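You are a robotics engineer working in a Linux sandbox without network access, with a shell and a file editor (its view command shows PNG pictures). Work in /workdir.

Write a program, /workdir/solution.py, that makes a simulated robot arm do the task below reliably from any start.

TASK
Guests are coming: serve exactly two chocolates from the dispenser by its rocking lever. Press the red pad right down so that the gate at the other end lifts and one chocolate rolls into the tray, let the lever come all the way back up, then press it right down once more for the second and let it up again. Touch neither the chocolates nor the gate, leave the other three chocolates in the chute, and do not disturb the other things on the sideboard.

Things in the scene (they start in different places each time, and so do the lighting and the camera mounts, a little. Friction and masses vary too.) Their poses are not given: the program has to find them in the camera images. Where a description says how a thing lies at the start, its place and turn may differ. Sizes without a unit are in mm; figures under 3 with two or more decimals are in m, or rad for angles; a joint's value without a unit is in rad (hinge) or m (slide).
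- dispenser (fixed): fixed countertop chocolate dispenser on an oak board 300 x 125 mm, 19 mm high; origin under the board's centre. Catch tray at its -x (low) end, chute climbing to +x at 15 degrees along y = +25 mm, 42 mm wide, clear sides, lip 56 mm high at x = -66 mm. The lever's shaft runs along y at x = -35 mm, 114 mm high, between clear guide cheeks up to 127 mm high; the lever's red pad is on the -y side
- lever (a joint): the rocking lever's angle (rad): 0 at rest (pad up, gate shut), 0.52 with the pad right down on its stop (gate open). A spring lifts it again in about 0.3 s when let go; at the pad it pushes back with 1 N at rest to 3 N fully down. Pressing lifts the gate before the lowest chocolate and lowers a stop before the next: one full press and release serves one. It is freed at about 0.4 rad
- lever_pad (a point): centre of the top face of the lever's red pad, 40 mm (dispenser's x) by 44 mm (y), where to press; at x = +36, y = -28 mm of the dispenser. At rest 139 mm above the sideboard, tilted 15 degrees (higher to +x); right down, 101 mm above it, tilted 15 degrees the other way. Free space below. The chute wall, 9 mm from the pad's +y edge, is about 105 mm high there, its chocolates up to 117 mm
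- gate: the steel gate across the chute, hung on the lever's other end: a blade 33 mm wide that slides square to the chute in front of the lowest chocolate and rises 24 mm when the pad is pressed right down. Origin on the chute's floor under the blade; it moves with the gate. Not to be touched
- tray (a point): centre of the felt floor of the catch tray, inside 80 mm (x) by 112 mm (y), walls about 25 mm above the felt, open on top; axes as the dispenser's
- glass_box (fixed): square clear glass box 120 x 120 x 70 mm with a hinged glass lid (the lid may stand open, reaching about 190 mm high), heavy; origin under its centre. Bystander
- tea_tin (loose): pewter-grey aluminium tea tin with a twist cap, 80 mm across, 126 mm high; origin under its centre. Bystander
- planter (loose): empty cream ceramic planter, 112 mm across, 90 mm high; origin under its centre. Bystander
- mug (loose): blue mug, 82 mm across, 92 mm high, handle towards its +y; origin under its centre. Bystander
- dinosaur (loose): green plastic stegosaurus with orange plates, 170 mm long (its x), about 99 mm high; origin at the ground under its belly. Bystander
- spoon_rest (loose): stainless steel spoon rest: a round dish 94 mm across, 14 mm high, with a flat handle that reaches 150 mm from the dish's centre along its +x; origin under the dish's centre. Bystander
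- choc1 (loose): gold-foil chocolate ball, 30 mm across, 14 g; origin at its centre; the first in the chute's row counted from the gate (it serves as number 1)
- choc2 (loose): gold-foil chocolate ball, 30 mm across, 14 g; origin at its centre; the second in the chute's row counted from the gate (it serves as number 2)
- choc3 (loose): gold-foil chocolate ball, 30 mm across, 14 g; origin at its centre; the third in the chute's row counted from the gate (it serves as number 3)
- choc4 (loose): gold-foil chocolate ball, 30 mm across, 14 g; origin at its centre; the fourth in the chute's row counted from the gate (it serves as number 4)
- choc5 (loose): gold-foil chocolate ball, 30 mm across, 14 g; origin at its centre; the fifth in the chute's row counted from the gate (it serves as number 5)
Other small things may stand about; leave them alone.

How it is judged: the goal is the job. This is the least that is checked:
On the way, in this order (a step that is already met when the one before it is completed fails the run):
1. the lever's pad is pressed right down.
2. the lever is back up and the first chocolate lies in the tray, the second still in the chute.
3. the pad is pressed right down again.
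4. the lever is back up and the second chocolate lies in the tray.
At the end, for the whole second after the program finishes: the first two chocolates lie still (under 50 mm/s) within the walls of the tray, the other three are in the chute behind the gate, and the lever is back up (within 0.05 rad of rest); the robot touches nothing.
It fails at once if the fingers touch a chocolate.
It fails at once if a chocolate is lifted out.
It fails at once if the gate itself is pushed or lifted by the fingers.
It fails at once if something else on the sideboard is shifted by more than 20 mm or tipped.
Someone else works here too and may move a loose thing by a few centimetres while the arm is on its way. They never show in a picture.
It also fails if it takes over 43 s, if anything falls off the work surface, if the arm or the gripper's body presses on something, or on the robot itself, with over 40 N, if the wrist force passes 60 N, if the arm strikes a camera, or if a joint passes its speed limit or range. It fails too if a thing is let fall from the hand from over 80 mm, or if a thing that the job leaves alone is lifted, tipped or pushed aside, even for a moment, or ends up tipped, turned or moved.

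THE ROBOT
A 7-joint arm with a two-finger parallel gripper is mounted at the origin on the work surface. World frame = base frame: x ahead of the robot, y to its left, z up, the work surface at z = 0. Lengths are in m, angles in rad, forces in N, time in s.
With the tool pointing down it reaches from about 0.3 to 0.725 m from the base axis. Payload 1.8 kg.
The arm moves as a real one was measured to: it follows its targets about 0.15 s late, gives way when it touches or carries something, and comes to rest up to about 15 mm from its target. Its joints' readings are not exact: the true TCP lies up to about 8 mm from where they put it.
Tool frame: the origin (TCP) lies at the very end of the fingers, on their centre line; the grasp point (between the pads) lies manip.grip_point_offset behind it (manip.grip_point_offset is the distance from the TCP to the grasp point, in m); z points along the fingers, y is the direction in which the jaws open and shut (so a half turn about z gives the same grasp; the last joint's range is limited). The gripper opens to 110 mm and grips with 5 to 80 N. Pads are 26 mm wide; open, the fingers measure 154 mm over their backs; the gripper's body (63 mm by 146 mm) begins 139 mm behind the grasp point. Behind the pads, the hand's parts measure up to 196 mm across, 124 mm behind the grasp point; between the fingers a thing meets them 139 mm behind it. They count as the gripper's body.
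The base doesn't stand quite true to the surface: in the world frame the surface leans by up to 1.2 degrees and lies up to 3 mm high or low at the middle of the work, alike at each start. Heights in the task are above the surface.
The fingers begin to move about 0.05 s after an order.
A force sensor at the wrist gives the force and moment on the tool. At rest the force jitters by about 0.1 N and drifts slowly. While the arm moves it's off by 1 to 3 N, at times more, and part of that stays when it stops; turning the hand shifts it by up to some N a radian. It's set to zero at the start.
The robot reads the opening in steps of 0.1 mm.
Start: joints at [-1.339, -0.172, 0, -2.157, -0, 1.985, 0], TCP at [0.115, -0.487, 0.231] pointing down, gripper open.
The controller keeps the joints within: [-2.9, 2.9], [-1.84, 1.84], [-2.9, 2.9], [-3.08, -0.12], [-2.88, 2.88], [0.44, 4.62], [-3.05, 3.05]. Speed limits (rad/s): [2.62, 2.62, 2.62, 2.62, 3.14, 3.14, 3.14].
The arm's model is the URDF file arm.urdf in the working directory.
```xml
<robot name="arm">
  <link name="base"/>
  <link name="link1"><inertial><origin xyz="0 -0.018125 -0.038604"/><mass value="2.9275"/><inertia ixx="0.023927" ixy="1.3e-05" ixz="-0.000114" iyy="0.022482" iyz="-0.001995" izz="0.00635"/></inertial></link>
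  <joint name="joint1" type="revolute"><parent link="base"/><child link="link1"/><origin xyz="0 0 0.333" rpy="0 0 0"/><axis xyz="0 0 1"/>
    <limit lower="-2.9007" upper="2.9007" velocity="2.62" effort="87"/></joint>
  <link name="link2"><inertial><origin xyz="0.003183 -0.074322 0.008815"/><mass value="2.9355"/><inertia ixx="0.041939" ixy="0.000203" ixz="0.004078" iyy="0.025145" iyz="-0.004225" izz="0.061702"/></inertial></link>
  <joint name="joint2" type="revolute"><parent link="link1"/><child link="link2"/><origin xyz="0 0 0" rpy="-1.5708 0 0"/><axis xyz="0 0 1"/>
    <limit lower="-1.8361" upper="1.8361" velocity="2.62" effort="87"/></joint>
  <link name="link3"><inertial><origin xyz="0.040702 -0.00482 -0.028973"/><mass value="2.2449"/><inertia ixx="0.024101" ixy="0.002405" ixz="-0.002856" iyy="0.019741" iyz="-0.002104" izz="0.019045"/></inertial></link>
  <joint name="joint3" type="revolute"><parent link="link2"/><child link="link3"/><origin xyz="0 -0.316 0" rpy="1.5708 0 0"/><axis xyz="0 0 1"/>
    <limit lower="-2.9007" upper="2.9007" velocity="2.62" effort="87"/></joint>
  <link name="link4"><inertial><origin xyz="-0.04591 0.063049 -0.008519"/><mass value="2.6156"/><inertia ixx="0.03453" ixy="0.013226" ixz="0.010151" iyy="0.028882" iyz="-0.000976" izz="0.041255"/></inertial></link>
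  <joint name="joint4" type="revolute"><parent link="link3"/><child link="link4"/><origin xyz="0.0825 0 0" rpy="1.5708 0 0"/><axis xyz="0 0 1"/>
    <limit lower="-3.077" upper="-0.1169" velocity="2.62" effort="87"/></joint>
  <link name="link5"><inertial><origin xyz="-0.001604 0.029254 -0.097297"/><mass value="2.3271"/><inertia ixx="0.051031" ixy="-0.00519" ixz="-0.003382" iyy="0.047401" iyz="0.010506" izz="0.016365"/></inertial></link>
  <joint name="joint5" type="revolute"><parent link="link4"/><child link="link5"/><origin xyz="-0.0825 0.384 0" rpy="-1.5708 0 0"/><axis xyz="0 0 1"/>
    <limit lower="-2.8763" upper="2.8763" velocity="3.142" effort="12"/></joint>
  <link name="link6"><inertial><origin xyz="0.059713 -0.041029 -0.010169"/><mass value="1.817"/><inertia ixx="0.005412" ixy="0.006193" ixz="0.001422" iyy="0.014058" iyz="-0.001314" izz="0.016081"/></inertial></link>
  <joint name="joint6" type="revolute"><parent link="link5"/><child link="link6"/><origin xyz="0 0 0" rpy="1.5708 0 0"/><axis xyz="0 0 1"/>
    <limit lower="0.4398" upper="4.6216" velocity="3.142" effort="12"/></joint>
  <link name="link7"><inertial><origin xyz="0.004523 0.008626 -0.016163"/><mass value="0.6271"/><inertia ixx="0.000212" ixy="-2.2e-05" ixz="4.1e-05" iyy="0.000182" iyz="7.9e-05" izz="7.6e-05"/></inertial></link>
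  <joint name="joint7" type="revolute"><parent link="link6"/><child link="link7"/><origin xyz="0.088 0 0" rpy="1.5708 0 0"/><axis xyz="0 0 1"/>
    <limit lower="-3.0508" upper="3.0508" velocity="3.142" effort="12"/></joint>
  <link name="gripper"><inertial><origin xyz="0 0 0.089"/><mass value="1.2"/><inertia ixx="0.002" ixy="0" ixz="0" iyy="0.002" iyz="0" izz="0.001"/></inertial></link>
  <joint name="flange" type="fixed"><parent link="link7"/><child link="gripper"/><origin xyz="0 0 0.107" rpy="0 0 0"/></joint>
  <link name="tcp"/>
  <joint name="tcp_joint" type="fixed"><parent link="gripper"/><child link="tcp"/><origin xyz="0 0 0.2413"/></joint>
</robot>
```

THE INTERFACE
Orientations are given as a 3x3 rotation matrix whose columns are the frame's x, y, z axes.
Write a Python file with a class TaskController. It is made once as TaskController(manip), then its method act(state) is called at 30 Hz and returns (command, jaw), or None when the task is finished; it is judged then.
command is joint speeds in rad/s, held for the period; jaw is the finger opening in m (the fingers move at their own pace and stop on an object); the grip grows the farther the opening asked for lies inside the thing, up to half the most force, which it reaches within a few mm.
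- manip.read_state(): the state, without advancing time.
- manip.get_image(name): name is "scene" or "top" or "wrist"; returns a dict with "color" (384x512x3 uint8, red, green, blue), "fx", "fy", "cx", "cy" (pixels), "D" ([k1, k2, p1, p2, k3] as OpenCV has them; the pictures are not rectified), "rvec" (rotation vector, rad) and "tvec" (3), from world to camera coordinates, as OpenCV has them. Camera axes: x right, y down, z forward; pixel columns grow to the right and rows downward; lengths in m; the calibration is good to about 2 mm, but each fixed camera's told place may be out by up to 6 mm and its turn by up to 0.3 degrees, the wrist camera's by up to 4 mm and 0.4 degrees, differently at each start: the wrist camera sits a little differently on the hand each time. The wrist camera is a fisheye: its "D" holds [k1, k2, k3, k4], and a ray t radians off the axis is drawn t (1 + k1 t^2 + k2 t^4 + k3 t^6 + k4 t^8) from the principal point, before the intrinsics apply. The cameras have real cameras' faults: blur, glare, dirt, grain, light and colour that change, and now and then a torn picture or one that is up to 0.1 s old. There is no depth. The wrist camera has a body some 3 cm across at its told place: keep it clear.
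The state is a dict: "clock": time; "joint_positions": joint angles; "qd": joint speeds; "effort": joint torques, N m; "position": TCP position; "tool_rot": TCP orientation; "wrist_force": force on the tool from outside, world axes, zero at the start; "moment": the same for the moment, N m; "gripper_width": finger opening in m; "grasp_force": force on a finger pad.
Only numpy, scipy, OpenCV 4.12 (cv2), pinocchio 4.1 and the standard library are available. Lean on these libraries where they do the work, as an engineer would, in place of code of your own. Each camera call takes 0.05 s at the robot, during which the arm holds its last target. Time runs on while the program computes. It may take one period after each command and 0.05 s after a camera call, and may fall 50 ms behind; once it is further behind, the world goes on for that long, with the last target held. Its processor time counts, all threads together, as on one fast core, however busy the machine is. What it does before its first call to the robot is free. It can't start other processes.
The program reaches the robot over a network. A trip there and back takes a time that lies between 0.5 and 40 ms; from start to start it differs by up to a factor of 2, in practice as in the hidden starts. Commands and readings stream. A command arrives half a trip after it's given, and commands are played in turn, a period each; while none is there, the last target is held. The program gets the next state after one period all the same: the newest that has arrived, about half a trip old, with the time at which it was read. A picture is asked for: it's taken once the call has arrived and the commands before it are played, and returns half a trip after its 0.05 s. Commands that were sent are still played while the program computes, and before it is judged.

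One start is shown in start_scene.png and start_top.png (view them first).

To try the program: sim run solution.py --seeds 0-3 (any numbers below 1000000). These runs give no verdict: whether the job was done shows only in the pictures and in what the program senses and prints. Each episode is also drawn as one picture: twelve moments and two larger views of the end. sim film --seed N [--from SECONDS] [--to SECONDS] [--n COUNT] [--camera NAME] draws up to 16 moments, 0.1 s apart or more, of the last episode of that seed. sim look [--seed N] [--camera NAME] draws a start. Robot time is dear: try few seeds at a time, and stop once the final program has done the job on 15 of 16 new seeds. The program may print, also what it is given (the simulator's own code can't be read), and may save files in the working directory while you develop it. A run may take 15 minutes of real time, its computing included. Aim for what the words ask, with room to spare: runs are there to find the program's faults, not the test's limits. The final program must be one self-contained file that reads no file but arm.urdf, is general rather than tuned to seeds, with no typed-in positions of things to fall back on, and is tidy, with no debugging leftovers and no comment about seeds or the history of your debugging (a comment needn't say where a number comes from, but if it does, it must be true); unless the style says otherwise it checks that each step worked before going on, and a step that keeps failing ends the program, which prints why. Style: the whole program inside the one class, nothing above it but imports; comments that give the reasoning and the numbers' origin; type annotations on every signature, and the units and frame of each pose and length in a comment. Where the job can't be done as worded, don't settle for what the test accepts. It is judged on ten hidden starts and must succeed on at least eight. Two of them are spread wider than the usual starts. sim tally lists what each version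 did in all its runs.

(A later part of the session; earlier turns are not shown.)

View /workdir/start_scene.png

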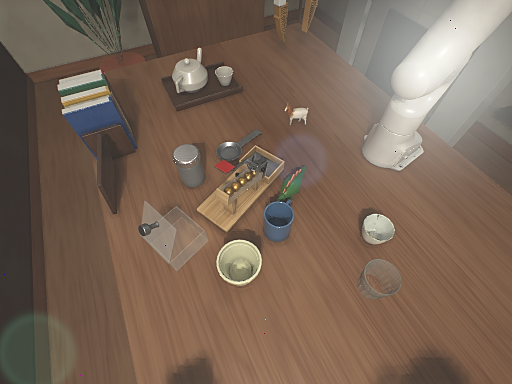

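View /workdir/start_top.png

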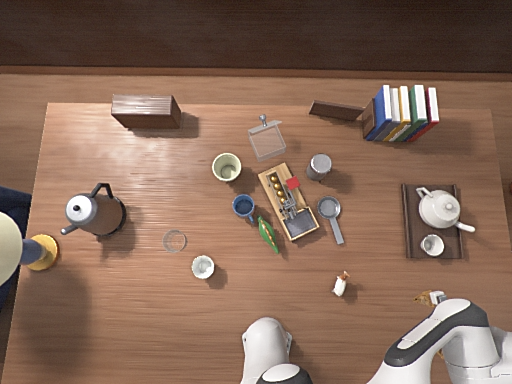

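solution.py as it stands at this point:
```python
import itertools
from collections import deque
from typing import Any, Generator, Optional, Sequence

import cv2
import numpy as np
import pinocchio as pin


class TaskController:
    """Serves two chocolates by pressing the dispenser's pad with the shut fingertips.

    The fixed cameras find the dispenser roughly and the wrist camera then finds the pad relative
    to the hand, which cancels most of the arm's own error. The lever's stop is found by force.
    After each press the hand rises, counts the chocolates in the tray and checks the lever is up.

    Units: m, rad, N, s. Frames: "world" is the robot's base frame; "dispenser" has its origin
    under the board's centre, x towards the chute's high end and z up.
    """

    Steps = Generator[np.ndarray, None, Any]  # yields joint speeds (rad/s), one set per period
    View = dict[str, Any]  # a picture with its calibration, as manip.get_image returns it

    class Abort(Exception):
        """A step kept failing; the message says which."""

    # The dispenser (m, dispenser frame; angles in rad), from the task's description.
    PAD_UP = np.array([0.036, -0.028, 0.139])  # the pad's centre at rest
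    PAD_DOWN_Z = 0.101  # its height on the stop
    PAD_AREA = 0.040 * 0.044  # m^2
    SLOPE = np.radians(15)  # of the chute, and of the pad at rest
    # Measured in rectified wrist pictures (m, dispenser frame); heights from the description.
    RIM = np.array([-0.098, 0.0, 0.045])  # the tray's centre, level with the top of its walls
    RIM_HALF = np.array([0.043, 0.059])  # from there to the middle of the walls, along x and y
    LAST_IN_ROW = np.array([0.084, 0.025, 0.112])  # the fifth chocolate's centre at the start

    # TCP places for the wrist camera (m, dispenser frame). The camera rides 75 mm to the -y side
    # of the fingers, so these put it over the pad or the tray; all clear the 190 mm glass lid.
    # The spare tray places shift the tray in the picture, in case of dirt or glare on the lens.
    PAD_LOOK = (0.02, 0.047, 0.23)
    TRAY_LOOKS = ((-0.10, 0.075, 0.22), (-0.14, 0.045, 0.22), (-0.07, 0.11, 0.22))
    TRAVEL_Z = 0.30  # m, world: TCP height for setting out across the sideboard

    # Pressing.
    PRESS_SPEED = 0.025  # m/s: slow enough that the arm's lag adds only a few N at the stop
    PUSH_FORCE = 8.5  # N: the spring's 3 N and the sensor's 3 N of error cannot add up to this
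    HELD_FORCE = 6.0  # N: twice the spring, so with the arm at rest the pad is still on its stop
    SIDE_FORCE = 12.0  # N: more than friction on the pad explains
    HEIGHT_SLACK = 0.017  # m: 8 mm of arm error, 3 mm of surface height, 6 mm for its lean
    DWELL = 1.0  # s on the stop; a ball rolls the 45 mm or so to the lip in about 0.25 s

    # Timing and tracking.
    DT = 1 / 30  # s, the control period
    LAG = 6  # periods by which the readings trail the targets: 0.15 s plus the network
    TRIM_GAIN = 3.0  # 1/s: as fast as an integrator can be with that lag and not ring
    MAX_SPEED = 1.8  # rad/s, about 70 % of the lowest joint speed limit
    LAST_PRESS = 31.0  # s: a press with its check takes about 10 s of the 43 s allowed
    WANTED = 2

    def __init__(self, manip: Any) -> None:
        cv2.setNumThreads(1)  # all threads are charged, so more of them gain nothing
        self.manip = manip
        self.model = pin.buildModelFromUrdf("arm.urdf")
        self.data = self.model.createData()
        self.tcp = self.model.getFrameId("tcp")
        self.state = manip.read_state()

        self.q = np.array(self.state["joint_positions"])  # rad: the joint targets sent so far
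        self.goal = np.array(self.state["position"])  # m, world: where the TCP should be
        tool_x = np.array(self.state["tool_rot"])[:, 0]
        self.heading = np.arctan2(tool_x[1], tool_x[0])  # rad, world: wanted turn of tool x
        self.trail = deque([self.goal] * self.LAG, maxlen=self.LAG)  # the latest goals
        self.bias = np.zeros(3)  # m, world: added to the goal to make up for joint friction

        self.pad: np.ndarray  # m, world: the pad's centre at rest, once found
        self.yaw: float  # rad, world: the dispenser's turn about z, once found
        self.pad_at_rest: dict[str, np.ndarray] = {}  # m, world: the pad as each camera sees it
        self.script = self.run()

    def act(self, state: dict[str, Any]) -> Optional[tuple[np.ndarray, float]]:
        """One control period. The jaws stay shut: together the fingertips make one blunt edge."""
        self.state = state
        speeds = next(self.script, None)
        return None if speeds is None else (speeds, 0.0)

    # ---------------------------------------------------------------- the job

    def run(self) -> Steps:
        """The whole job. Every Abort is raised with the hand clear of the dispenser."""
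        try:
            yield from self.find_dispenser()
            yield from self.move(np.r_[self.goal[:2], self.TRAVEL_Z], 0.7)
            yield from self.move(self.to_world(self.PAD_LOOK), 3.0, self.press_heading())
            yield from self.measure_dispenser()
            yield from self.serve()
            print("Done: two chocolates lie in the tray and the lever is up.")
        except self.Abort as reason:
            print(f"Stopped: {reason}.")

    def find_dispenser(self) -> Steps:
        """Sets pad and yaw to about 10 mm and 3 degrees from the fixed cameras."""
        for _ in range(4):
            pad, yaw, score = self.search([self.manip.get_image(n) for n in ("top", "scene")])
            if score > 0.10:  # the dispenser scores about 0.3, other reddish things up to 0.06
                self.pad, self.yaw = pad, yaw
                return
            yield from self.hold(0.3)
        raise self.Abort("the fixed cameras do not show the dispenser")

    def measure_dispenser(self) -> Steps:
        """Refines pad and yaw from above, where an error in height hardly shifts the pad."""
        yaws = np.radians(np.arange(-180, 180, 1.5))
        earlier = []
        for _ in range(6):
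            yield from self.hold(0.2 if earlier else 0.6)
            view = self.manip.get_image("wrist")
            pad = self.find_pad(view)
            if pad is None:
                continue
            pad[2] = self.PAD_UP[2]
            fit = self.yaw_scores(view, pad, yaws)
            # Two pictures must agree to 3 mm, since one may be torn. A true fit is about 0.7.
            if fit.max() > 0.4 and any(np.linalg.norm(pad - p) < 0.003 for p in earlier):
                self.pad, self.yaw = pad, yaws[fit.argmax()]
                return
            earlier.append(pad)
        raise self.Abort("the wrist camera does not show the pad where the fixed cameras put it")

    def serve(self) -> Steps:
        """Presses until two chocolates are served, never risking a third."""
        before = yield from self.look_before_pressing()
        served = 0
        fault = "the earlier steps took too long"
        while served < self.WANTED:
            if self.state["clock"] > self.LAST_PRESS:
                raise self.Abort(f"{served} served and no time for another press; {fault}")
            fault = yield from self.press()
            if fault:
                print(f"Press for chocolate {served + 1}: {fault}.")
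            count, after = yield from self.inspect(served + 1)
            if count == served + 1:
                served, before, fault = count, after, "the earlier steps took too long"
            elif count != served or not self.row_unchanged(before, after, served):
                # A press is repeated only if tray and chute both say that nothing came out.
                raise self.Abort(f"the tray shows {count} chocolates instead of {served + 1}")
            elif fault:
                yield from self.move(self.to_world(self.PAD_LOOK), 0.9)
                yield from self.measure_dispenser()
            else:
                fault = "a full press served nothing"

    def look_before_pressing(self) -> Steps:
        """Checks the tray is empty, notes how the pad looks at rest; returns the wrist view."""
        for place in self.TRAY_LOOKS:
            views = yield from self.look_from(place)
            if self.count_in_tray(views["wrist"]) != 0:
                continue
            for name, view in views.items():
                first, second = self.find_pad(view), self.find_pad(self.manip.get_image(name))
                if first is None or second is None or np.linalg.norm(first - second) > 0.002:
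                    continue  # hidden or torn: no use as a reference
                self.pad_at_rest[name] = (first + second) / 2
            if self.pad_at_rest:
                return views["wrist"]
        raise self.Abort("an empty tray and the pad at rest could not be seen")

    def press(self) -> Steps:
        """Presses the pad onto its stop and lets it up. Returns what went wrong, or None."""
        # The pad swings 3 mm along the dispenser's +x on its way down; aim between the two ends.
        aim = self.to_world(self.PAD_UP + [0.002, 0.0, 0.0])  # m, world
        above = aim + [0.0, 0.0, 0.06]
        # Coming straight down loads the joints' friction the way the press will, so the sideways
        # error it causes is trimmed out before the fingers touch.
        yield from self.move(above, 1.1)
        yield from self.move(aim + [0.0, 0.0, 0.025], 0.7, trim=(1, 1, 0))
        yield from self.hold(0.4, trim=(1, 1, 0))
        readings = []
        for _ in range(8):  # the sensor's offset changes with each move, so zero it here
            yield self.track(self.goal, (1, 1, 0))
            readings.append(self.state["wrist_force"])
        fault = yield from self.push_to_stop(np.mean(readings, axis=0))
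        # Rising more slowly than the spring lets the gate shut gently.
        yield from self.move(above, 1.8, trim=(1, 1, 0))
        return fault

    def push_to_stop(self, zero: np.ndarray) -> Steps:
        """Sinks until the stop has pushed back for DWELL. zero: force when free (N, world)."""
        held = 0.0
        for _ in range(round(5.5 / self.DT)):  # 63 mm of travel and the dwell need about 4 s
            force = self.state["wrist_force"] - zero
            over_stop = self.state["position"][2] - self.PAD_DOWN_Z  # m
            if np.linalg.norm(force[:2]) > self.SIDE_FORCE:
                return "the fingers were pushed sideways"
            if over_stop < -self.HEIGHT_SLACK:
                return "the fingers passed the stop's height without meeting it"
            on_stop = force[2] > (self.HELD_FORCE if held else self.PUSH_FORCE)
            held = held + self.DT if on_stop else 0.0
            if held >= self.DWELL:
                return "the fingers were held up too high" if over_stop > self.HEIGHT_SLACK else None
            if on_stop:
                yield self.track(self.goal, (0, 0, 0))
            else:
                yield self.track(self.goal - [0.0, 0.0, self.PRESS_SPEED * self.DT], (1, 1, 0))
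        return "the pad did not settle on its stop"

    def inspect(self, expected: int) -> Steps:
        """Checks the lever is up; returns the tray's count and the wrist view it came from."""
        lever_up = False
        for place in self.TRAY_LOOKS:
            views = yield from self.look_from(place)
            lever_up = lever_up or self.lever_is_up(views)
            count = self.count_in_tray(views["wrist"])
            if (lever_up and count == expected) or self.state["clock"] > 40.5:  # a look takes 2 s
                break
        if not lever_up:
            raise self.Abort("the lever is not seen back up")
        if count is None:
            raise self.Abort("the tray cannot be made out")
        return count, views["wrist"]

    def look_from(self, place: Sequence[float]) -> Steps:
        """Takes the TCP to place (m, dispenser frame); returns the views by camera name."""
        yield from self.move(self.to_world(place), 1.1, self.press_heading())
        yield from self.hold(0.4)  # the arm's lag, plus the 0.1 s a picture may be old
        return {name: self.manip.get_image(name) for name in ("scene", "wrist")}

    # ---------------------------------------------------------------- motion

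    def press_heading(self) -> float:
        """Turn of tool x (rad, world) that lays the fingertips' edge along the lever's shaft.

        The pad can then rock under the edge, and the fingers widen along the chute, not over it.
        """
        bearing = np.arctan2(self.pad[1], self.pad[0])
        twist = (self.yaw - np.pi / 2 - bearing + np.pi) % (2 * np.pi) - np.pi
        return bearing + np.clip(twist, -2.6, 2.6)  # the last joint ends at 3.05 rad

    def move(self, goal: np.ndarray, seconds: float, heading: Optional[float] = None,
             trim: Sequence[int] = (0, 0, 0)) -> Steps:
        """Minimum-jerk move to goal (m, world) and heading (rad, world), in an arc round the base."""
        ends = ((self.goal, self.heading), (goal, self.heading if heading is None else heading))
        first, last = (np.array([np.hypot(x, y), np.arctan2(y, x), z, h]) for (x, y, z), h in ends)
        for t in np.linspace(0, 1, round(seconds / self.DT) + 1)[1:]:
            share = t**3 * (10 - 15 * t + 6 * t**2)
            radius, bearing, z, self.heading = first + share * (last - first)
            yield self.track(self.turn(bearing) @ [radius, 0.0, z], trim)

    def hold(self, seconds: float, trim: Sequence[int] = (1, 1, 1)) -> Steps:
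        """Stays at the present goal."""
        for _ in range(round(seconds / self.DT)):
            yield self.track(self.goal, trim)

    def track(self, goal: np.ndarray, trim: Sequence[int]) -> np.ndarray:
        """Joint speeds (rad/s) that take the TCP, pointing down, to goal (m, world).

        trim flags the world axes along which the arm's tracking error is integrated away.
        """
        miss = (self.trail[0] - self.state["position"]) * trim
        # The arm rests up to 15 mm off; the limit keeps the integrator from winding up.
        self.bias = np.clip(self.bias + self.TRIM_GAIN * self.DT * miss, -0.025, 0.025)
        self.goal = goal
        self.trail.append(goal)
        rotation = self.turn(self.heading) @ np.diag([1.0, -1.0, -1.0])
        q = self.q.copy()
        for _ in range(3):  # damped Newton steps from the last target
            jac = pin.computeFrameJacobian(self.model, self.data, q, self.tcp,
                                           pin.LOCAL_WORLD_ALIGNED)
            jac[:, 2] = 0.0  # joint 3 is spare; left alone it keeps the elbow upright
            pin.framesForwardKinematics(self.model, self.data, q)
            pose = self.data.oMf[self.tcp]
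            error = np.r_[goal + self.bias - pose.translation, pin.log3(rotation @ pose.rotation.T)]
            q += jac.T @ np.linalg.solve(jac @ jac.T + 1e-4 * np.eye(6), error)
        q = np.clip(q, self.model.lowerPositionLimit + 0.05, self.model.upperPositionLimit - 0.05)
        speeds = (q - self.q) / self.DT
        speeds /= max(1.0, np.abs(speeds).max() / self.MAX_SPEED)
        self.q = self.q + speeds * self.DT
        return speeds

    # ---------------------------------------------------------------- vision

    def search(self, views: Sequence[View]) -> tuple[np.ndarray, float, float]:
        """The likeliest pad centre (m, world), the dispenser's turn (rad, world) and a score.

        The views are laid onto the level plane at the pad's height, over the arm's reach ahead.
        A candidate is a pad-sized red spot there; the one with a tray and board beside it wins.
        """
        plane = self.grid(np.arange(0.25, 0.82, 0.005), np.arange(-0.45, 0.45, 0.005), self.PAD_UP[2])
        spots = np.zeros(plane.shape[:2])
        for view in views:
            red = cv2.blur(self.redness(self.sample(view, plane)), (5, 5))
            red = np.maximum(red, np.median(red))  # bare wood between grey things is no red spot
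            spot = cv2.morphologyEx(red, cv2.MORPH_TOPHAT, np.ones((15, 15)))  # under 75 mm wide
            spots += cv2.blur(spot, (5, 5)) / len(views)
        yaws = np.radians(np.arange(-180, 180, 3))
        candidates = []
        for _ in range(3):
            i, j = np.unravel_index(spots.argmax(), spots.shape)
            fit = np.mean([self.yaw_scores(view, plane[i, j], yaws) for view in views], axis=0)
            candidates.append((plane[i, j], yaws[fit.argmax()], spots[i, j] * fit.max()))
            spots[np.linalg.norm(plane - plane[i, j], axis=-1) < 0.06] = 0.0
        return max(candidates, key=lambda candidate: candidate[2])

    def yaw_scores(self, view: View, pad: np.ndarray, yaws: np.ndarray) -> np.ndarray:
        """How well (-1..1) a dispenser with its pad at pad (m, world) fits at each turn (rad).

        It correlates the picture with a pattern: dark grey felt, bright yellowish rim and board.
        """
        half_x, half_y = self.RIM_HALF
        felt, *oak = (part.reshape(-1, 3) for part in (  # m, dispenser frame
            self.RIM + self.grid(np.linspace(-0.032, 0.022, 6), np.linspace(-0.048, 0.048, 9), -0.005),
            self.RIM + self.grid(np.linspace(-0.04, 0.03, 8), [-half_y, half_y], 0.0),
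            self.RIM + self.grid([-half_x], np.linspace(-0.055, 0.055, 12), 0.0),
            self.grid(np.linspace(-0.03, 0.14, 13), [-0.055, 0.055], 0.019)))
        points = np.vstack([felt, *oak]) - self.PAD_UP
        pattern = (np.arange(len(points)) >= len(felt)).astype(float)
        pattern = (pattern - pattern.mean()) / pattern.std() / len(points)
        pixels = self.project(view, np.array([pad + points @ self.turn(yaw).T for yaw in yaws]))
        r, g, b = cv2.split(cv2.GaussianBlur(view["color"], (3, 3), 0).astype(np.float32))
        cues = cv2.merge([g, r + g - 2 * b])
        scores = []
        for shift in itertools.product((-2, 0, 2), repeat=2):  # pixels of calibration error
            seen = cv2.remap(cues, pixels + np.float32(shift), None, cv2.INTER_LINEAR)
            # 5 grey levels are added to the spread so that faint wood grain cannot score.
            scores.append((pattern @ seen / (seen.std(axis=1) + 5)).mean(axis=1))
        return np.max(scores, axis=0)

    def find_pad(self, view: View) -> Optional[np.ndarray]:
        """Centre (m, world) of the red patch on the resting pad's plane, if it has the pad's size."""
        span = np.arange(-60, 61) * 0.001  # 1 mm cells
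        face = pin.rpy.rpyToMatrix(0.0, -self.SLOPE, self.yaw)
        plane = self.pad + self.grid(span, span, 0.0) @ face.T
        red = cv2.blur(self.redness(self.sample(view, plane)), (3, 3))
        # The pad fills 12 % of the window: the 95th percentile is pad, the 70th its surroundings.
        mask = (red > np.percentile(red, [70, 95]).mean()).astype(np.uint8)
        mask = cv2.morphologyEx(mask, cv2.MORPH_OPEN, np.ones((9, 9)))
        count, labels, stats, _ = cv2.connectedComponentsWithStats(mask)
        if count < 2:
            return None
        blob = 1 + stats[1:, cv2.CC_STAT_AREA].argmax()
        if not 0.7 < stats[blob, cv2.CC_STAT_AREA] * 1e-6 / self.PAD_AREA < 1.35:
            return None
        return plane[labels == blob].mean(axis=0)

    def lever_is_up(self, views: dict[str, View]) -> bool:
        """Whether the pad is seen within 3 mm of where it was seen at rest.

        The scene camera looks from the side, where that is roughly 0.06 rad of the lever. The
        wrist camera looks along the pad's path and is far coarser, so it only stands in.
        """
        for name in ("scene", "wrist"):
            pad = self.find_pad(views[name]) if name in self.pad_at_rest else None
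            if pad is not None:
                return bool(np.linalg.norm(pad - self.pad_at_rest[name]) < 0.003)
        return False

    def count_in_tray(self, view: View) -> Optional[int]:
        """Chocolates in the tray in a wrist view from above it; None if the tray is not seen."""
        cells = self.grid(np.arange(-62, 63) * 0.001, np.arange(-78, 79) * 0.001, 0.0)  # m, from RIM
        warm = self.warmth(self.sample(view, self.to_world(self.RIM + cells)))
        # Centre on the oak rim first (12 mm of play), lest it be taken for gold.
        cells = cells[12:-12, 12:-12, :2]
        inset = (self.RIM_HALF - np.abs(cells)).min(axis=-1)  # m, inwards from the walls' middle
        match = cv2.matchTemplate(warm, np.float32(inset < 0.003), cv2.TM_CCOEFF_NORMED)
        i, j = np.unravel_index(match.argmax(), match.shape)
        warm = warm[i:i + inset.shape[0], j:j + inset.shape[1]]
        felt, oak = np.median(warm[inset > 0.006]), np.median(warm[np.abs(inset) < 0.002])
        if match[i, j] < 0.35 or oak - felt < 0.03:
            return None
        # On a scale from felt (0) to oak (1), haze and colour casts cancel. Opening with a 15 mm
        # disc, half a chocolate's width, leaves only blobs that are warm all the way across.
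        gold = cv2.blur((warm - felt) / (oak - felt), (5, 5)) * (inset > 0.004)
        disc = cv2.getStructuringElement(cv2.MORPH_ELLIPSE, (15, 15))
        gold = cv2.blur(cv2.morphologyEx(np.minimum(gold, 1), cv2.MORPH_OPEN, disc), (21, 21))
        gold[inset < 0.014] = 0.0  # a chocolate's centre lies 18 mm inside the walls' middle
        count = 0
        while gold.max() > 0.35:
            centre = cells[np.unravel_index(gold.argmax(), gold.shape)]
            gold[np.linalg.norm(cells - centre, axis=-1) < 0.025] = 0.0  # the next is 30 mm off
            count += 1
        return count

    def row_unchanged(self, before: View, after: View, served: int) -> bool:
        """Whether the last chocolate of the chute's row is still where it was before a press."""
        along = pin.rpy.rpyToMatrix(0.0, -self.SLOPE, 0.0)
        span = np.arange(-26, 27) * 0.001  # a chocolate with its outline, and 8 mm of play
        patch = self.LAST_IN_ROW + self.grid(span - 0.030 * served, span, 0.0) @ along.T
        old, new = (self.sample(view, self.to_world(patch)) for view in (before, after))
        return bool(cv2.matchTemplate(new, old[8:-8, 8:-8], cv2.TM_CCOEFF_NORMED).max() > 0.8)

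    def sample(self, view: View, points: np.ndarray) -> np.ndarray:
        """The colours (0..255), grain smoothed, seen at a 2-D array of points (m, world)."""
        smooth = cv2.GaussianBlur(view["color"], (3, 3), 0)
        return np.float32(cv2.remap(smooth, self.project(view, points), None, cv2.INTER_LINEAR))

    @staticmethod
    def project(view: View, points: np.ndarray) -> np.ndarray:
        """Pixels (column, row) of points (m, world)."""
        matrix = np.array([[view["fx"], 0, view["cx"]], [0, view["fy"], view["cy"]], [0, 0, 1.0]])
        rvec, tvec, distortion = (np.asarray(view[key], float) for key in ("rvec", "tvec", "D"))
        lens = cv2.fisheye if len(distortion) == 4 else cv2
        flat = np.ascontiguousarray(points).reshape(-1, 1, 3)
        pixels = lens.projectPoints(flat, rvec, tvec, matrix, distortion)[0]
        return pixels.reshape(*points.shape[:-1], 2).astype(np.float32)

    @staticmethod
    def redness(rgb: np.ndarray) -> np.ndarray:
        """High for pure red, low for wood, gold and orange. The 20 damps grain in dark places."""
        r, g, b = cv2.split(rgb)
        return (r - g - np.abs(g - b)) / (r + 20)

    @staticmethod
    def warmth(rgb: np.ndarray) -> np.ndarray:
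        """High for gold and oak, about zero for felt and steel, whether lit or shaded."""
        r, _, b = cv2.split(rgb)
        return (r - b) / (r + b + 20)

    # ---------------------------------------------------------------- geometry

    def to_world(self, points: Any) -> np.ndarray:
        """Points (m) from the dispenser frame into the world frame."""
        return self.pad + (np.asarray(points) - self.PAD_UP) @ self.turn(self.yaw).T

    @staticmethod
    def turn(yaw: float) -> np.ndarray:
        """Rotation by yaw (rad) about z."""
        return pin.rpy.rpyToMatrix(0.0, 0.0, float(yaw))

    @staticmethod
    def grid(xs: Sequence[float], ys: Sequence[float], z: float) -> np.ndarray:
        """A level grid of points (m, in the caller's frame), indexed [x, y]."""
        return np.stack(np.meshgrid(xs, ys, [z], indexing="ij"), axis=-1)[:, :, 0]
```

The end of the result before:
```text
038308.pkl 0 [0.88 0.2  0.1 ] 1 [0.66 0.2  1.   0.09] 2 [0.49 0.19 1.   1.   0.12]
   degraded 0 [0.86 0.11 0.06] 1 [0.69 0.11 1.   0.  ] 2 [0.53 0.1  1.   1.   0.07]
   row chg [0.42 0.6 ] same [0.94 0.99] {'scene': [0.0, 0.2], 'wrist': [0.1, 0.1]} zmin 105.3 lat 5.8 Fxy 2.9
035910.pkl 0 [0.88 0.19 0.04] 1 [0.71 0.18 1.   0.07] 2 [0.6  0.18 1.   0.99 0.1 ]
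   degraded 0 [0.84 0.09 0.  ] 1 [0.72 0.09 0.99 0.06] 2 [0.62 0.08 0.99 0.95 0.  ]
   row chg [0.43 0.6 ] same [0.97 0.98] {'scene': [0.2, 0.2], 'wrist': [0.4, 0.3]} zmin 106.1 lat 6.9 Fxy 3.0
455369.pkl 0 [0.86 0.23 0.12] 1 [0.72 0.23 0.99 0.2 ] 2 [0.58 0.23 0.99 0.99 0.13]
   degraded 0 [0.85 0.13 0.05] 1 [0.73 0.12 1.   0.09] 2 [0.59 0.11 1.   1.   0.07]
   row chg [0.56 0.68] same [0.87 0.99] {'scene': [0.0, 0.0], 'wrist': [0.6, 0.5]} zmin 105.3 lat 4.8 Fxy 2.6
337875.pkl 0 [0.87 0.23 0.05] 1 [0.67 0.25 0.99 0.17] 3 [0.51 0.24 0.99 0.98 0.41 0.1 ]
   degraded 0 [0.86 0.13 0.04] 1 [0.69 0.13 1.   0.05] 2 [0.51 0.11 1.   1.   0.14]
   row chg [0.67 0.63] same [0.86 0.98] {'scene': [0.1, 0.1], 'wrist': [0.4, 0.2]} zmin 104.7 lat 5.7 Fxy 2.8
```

```bash
cd /workdir; python3 - <<'E'
s=open('solution.py').read()
a=s.index("        # Centre on the oak rim first"); b=s.index("            centre = cells[")
s=s[:a]+'''        # Centre on the oak rim first (12 mm of play), lest it be taken for gold. Felt fills 45 %
        # of the window; capping the warmth above that keeps chocolates from pulling the match.
        cells = cells[12:-12, 12:-12, :2]
        inset = (self.RIM_HALF - np.abs(cells)).min(axis=-1)  # m, inwards from the walls' middle
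        capped = np.minimum(warm, np.float32(np.percentile(warm, 60)))
        match = cv2.matchTemplate(capped, np.float32(inset < 0.003), cv2.TM_CCOEFF_NORMED)
        i, j = np.unravel_index(match.argmax(), match.shape)
        warm = warm[i:i + inset.shape[0], j:j + inset.shape[1]]
        felt, oak = np.median(warm[inset > 0.006]), np.median(warm[np.abs(inset) < 0.002])
        if match[i, j] < 0.4 or oak - felt < 0.03:
            return None
        # On a scale from felt (0) to oak (1), haze and colour casts cancel. Lamplit felt is a
        # little warm too and is cut off; gold is warmer than oak.
        gold = np.clip(((warm - felt) / (oak - felt) - 0.3) / 0.6, 0, 1) * (inset > 0.004)
        disc = cv2.getStructuringElement(cv2.MORPH_ELLIPSE, (27, 27))  # just inside a chocolate
        gold = cv2.filter2D(gold, -1, disc / disc.sum())
        gold[inset < 0.014] = 0.0  # a chocolate's centre lies 18 mm inside the walls' middle
        count = 0
        while gold.max() > 0.6:  # a chocolate gives over 0.9, the felt beside one under 0.4
'''+s[b:]
open('solution.py','w').write(s)
E
python3 t2.py 4; python3 - <<'E'
import numpy as np,pickle,glob
np.set_printoptions(precision=1,suppress=True,linewidth=200)
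for f in sorted(glob.glob('/workdir/d/run*'))[:2]:
    L=pickle.load(open(f,'rb'))['log']; L=L[(L[:,9]<.15)&(L[:,0]<18)][::5]
    print(L[:,9]*1e3); print(1e3*np.linalg.norm(L[:,1:3]-L[:,7:9],axis=1)); print(L[:,12])
E
```

```text
038308.pkl 0 [0.89 0.2  0.09] 1 [0.77 0.2  1.   0.1 ] 2 [0.64 0.19 1.   1.   0.17]
   degraded 0 [0.85 0.11 0.11] 1 [0.76 0.11 1.   0.08] 2 [0.64 0.1  1.   1.   0.15]
   row chg [0.42 0.6 ] same [0.94 0.99] {'scene': [0.0, 0.2], 'wrist': [0.1, 0.1]} zmin 105.3 lat 5.8 Fxy 2.9
035910.pkl 0 [0.88 0.19 0.06] 1 [0.77 0.17 1.   0.08] 2 [0.67 0.17 1.   0.99 0.12]
   degraded 0 [0.84 0.09 0.12] 1 [0.74 0.09 0.98 0.11] 2 [0.65 0.08 0.98 0.93 0.09]
   row chg [0.43 0.6 ] same [0.97 0.98] {'scene': [0.2, 0.2], 'wrist': [0.4, 0.3]} zmin 106.1 lat 6.9 Fxy 3.0
455369.pkl 0 [0.86 0.23 0.19] 1 [0.75 0.23 1.   0.18] 2 [0.64 0.22 1.   1.   0.18]
   degraded 0 [0.84 0.13 0.15] 1 [0.76 0.12 0.99 0.12] 2 [0.65 0.11 1.   1.   0.17]
   row chg [0.56 0.68] same [0.87 0.99] {'scene': [0.0, 0.0], 'wrist': [0.6, 0.5]} zmin 105.3 lat 4.8 Fxy 2.6
337875.pkl 0 [0.87 0.23 0.11] 1 [0.74 0.25 0.99 0.16] 2 [0.62 0.23 1.   0.99 0.23]
   degraded 0 [0.85 0.13 0.1 ] 1 [0.75 0.13 1.   0.11] 2 [0.62 0.11 1.   1.   0.19]
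   row chg [0.67 0.63] same [0.86 0.98] {'scene': [0.1, 0.1], 'wrist': [0.4, 0.2]} zmin 104.7 lat 5.7 Fxy 2.8
[149.2 145.1 142.6 139.3 135.  131.  127.3 123.5 119.6 115.8 111.9 108.  105.5 105.4 105.4 105.4 105.4 105.4 105.4 105.4 105.4 105.8 107.7 118.3 136.8]
[0.6 0.5 0.2 0.4 0.8 1.  1.2 1.2 1.3 1.2 1.1 0.8 0.7 0.6 0.6 0.6 0.6 0.6 0.6 0.6 0.6 0.9 1.6 5.1 5.7]
[0.5 0.3 1.9 3.1 1.8 2.7 2.5 2.6 2.6 3.4 2.9 2.9 9.3 9.7 9.7 9.7 9.7 9.7 9.5 9.8 9.8 7.3 1.7 1.4 0. ]
[149.3 145.3 141.9 139.5 135.6 131.4 127.6 123.8 119.9 116.1 112.2 108.3 106.2 106.1 106.1 106.1 106.1 106.1 106.1 106.1 106.1 106.5 108.1 118.5 137.2]
[1.1 0.7 0.4 0.5 0.5 0.6 0.6 0.7 0.9 1.  1.  0.7 0.6 0.6 0.6 0.6 0.6 0.6 0.6 0.6 0.6 0.8 1.5 5.2 6.9]
[ 0.2 -0.7  1.4  1.6  1.7  1.2  2.9  2.2  3.4  3.   3.7  3.   8.9 10.1 10.  10.   9.9 10.1 10.  10.1 10.1  7.2  2.1  1.8  1.2]
```

```bash
cd /workdir; cat solution.py - > dbg.py <<'E'

_B = TaskController
class TaskController(_B):
    n = 0
    def push_to_stop(s, zero):
        s.n += 1
        if s.n == 1:
            while s.state["position"][2] > 0.132:
                yield s.track(s.goal - [0, 0, s.PRESS_SPEED * s.DT], (1, 1, 0))
            return "injected shallow press"
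        r = yield from super().push_to_stop(zero)
        print(round(s.state["clock"],1), "z", s.state["position"][2], "F", s.state["wrist_force"] - zero)
        print(" up while pressed?", s.lever_is_up({n: s.manip.get_image(n) for n in ("scene", "wrist")}))
        return r
    def count_in_tray(s, v):
        c = super().count_in_tray(v); print(round(s.state["clock"],1), "count", c, list(s.pad_at_rest)); return c
E
sim run dbg.py --seeds 1; sim run solution.py --seeds 100-103
```

```text
seed 1: ran (40.66 s)
  peaks (forces smoothed over 0.04 s; joint_speed as a share of its limit): {'wrist_N': 10.23, 'joint_speed': 0.32}
  printed:
    6.3 count 0 []
    Press for chocolate 1: injected shallow press.
    14.1 count 0 ['scene', 'wrist']
    15.7 count 0 ['scene', 'wrist']
    17.4 count 0 ['scene', 'wrist']
    25.8 z 0.10416580788964011 F [-0.32758324 -0.8624325  10.18003877]
     up while pressed? False
    29.2 count 1 ['scene', 'wrist']
    35.7 z 0.10415917488777489 F [-0.35047935  0.89231161 10.12492895]
     up while pressed? False
    39.2 count 2 ['scene', 'wrist']
    Done: two chocolates lie in the tray and the lever is up.
seed 1 drawn, picture: /workdir/pics/film_18_1.png
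1 run
seed 100: ran (27.52 s)
  peaks (forces smoothed over 0.04 s; joint_speed as a share of its limit): {'wrist_N': 11.98, 'joint_speed': 0.38}
  printed:
    Done: two chocolates lie in the tray and the lever is up.
seed 101: ran (27.63 s)
  peaks (forces smoothed over 0.04 s; joint_speed as a share of its limit): {'wrist_N': 10.33, 'joint_speed': 0.36}
  printed:
    Done: two chocolates lie in the tray and the lever is up.
seed 102: ran (27.67 s)
  peaks (forces smoothed over 0.04 s; joint_speed as a share of its limit): {'wrist_N': 10.2, 'joint_speed': 0.39}
  printed:
    Done: two chocolates lie in the tray and the lever is up.
seed 103: ran (27.56 s)
  peaks (forces smoothed over 0.04 s; joint_speed as a share of its limit): {'wrist_N': 10.48, 'joint_speed': 0.37}
  printed:
    Done: two chocolates lie in the tray and the lever is up.
seed 100 drawn, picture: /workdir/pics/film_22_100.png
seed 101 drawn, picture: /workdir/pics/film_22_101.png
seed 102 drawn, picture: /workdir/pics/film_22_102.png
seed 103 drawn, picture: /workdir/pics/film_22_103.png
4 run
```

```bash
cd /workdir; for r in 104-107 108-111 112-115; do sim run solution.py --seeds $r | grep -v -e drawn -e printed; done; python3 - <<'E'
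import cv2,glob,numpy as np
ims=[cv2.imread(glob.glob(f'pics/film_*_{s}.png')[-1]) for s in range(100,116)]
w=[cv2.resize(i[800:980,180:480],(400,240),interpolation=cv2.INTER_CUBIC) for i in ims]
cv2.imwrite('m.png',np.vstack([np.hstack(w[i:i+4]) for i in range(0,16,4)]))
c=lambda i,r,k:cv2.resize(i[225*r+55:225*r+225,300*k+60:300*k+240],(252,238),interpolation=cv2.INTER_CUBIC)
w=[np.hstack([c(i,0,0),c(i,2,3)]) for i in ims]
cv2.imwrite('m2.png',np.vstack([np.hstack(w[i:i+4]) for i in range(0,16,4)]))
E
```

View /workdir/m.png

View /workdir/m2.png

```text
seed 104: ran (27.73 s)
  peaks (forces smoothed over 0.04 s; joint_speed as a share of its limit): {'wrist_N': 12.03, 'joint_speed': 0.38}
    Done: two chocolates lie in the tray and the lever is up.
seed 105: ran (27.67 s)
  peaks (forces smoothed over 0.04 s; joint_speed as a share of its limit): {'wrist_N': 12.2, 'joint_speed': 0.43}
    Done: two chocolates lie in the tray and the lever is up.
seed 106: ran (27.36 s)
  peaks (forces smoothed over 0.04 s; joint_speed as a share of its limit): {'wrist_N': 10.07, 'joint_speed': 0.35}
    Done: two chocolates lie in the tray and the lever is up.
seed 107: ran (27.37 s)
  peaks (forces smoothed over 0.04 s; joint_speed as a share of its limit): {'wrist_N': 9.75, 'joint_speed': 0.34}
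    Done: two chocolates lie in the tray and the lever is up.
4 run
seed 108: ran (27.73 s)
  peaks (forces smoothed over 0.04 s; joint_speed as a share of its limit): {'wrist_N': 11.7, 'joint_speed': 0.39}
    Done: two chocolates lie in the tray and the lever is up.
seed 109: ran (27.47 s)
  peaks (forces smoothed over 0.04 s; joint_speed as a share of its limit): {'wrist_N': 10.34, 'joint_speed': 0.37}
    Done: two chocolates lie in the tray and the lever is up.
seed 110: ran (27.63 s)
  peaks (forces smoothed over 0.04 s; joint_speed as a share of its limit): {'wrist_N': 9.89, 'joint_speed': 0.39}
    Done: two chocolates lie in the tray and the lever is up.
seed 111: ran (27.67 s)
  peaks (forces smoothed over 0.04 s; joint_speed as a share of its limit): {'wrist_N': 10.31, 'joint_speed': 0.33}
    Done: two chocolates lie in the tray and the lever is up.
4 run
seed 112: ran (27.49 s)
  peaks (forces smoothed over 0.04 s; joint_speed as a share of its limit): {'wrist_N': 10.14, 'joint_speed': 0.37}
    Done: two chocolates lie in the tray and the lever is up.
seed 113: ran (27.57 s)
  peaks (forces smoothed over 0.04 s; joint_speed as a share of its limit): {'wrist_N': 10.03, 'joint_speed': 0.33}
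    Done: two chocolates lie in the tray and the lever is up.
seed 114: ran (27.63 s)
  peaks (forces smoothed over 0.04 s; joint_speed as a share of its limit): {'wrist_N': 11.89, 'joint_speed': 0.31}
    Done: two chocolates lie in the tray and the lever is up.
seed 115: ran (27.43 s)
  peaks (forces smoothed over 0.04 s; joint_speed as a share of its limit): {'wrist_N': 9.64, 'joint_speed': 0.29}
    Done: two chocolates lie in the tray and the lever is up.
4 run
```

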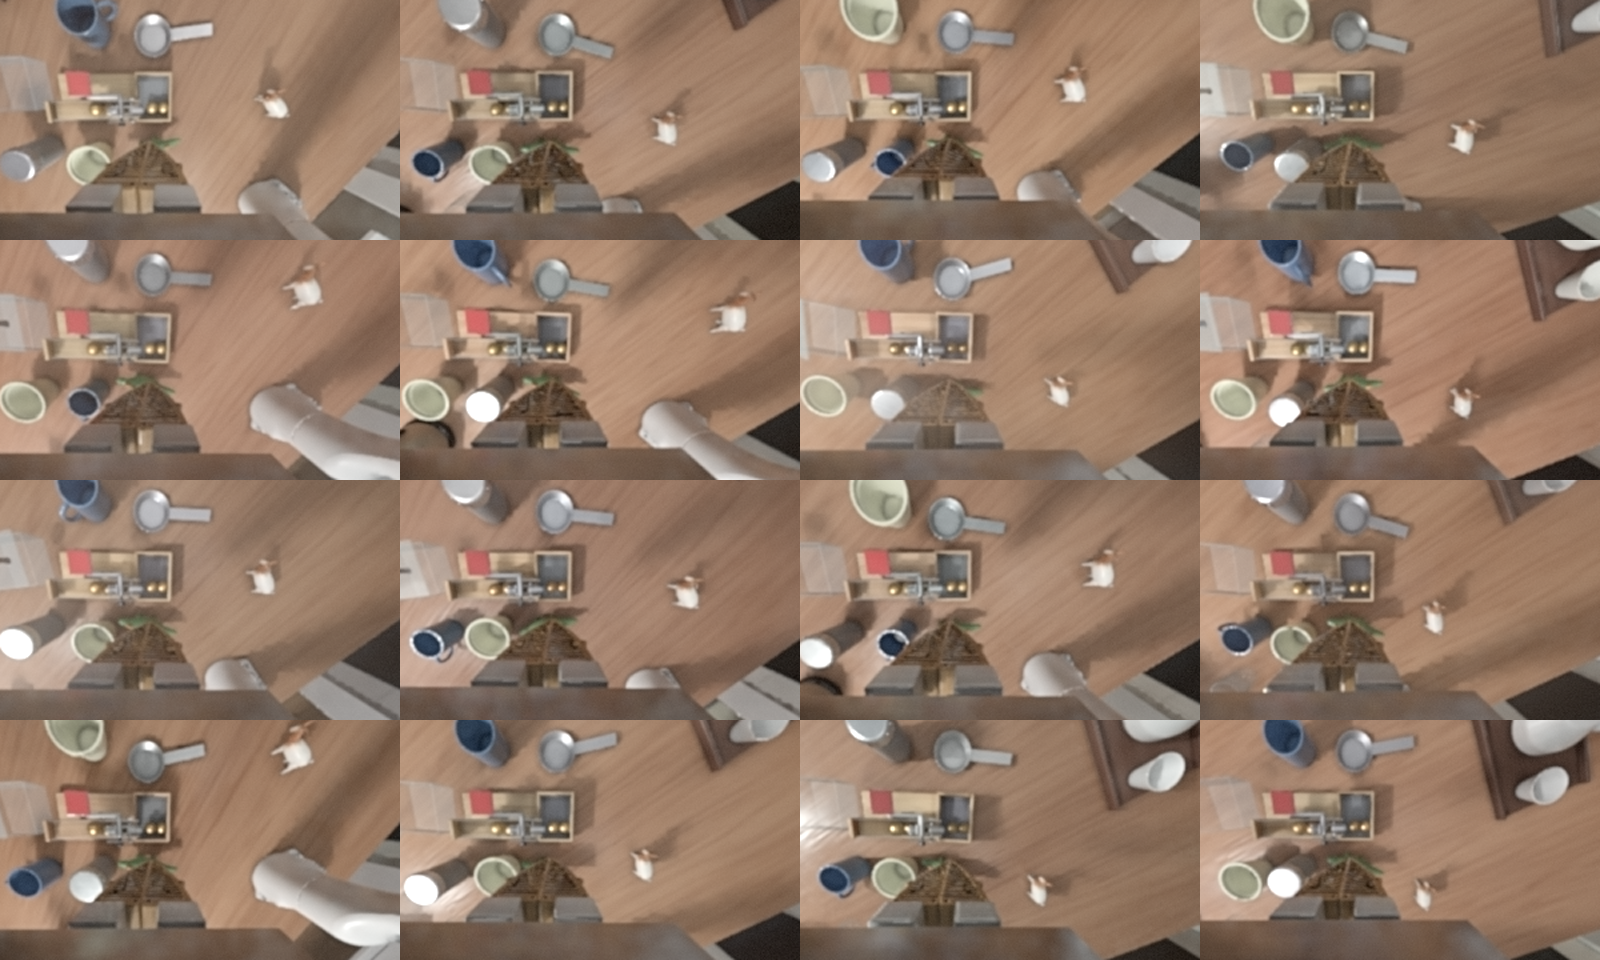

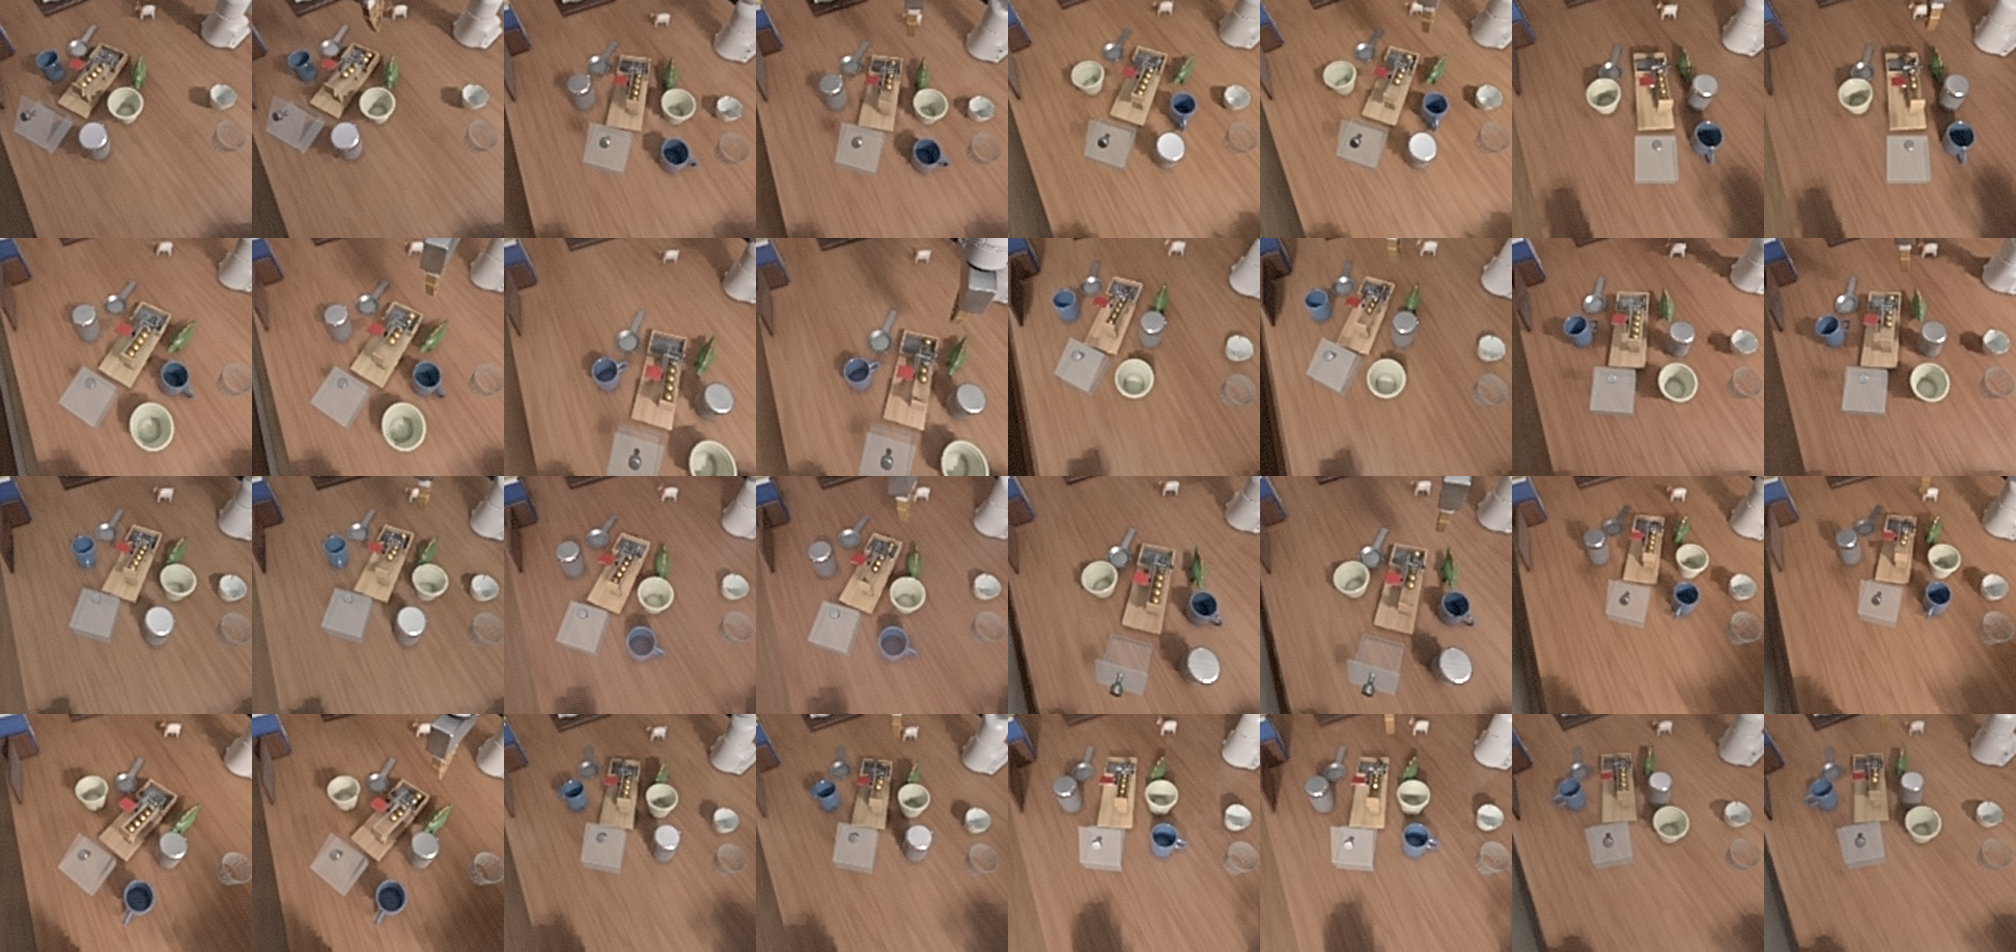

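```bash
cd /workdir; cp solution.py /tmp/tested.py; sed -i 's|# 1/s: as fast as an integrator can be with that lag and not ring|# 1/s: well under the 8/s at which that lag would make it oscillate|' solution.py; python3 -c "
import ast;print('code identical:',ast.dump(ast.parse(open('solution.py').read()))==ast.dump(ast.parse(open('/tmp/tested.py').read())))"; sim tally; cp pics/film_*_105.png /tmp/f.png; rm -rf d old dbg.py dbg_tail.py probe.py t1.py t2.py v.py v2.py v3.py v4.py m.png m2.png m_top.png m_scene.png __pycache__; ls
```

View /tmp/f.png

```text
code identical: True
version 1, probe.py: 2 runs, on seeds 0-1; peak wrist force 0 N, highest fall 0 mm, largest shift of a thing to be left alone 0 mm
version 2, probe.py: 10 runs, on seeds 2-11; peak wrist force 0 N, highest fall 0 mm, largest shift of a thing to be left alone 0 mm
version 3, dbg.py: 1 runs, on seeds 4; peak wrist force 11 N, highest fall 15 mm, largest shift of a thing to be left alone 0 mm
version 4, dbg.py: 4 runs, on seeds 8-11; peak wrist force 13 N, highest fall 22 mm, largest shift of a thing to be left alone 0 mm
version 5, dbg.py: 1 runs, on seeds 1; peak wrist force 10 N, highest fall 17 mm, largest shift of a thing to be left alone 0 mm
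version 6, solution.py: 16 runs, on seeds 100-115; peak wrist force 12 N, highest fall 22 mm, largest shift of a thing to be left alone 0 mm
The program as it stands hasn't run.
arm.urdf
pics
solution.py
start_scene.png
start_top.png
```

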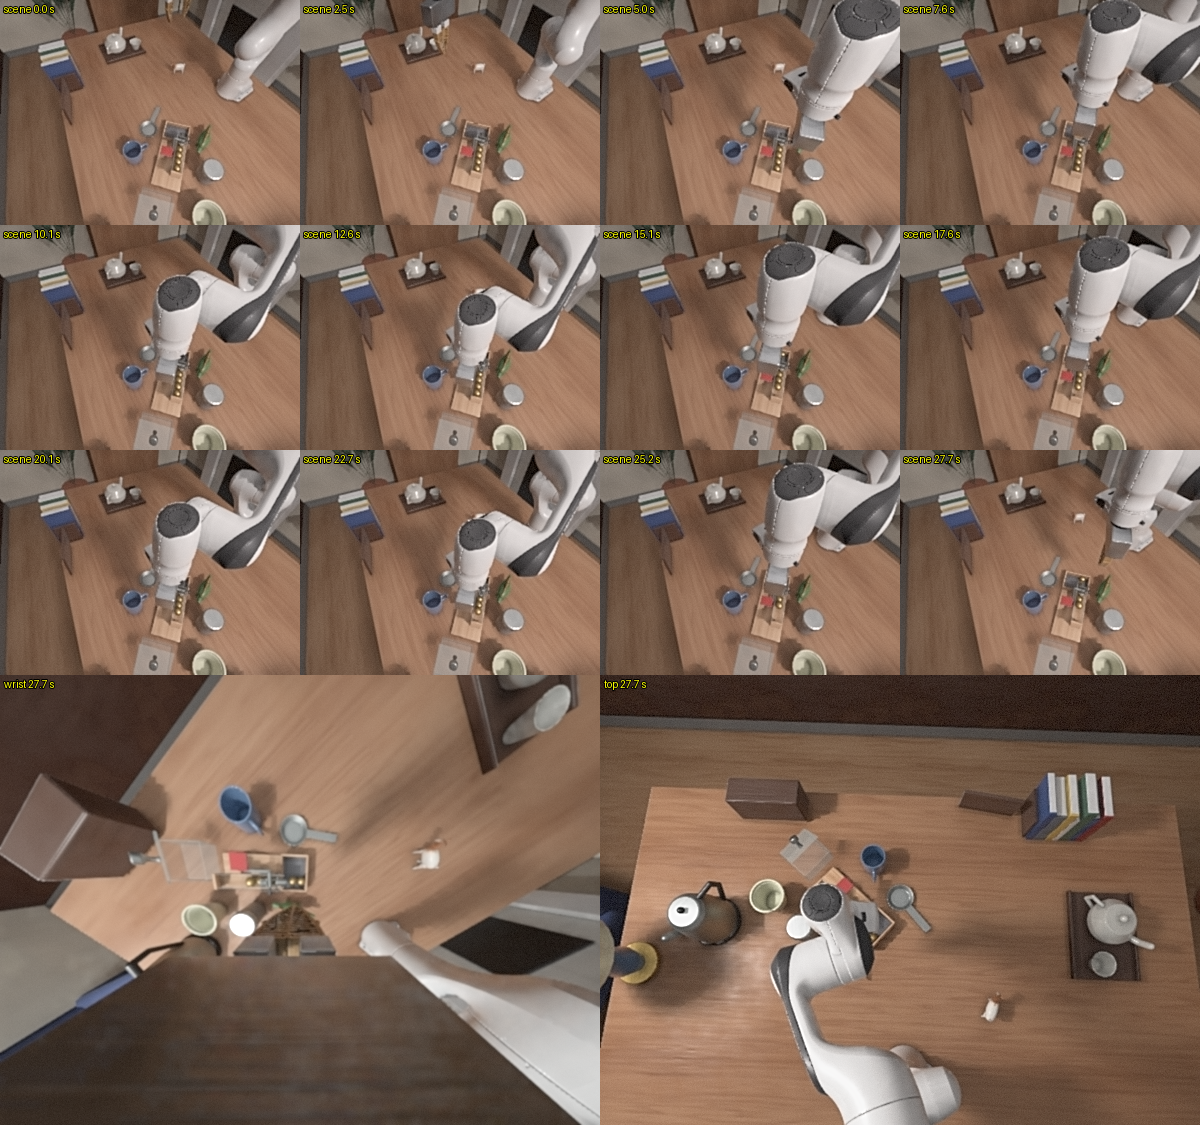

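```bash
cd /workdir; sim run solution.py --seeds 116; sim tally | tail -2
```

```text
seed 116: ran (27.45 s)
  peaks (forces smoothed over 0.04 s; joint_speed as a share of its limit): {'wrist_N': 9.79, 'joint_speed': 0.34}
  printed:
    Done: two chocolates lie in the tray and the lever is up.
seed 116 drawn, picture: /workdir/pics/film_35_116.png
1 run
version 6, solution.py: 16 runs, on seeds 100-115; peak wrist force 12 N, highest fall 22 mm, largest shift of a thing to be left alone 0 mm
version 7, solution.py as it stands: 1 runs, on seeds 116; peak wrist force 10 N, highest fall 21 mm, largest shift of a thing to be left alone 0 mm
```

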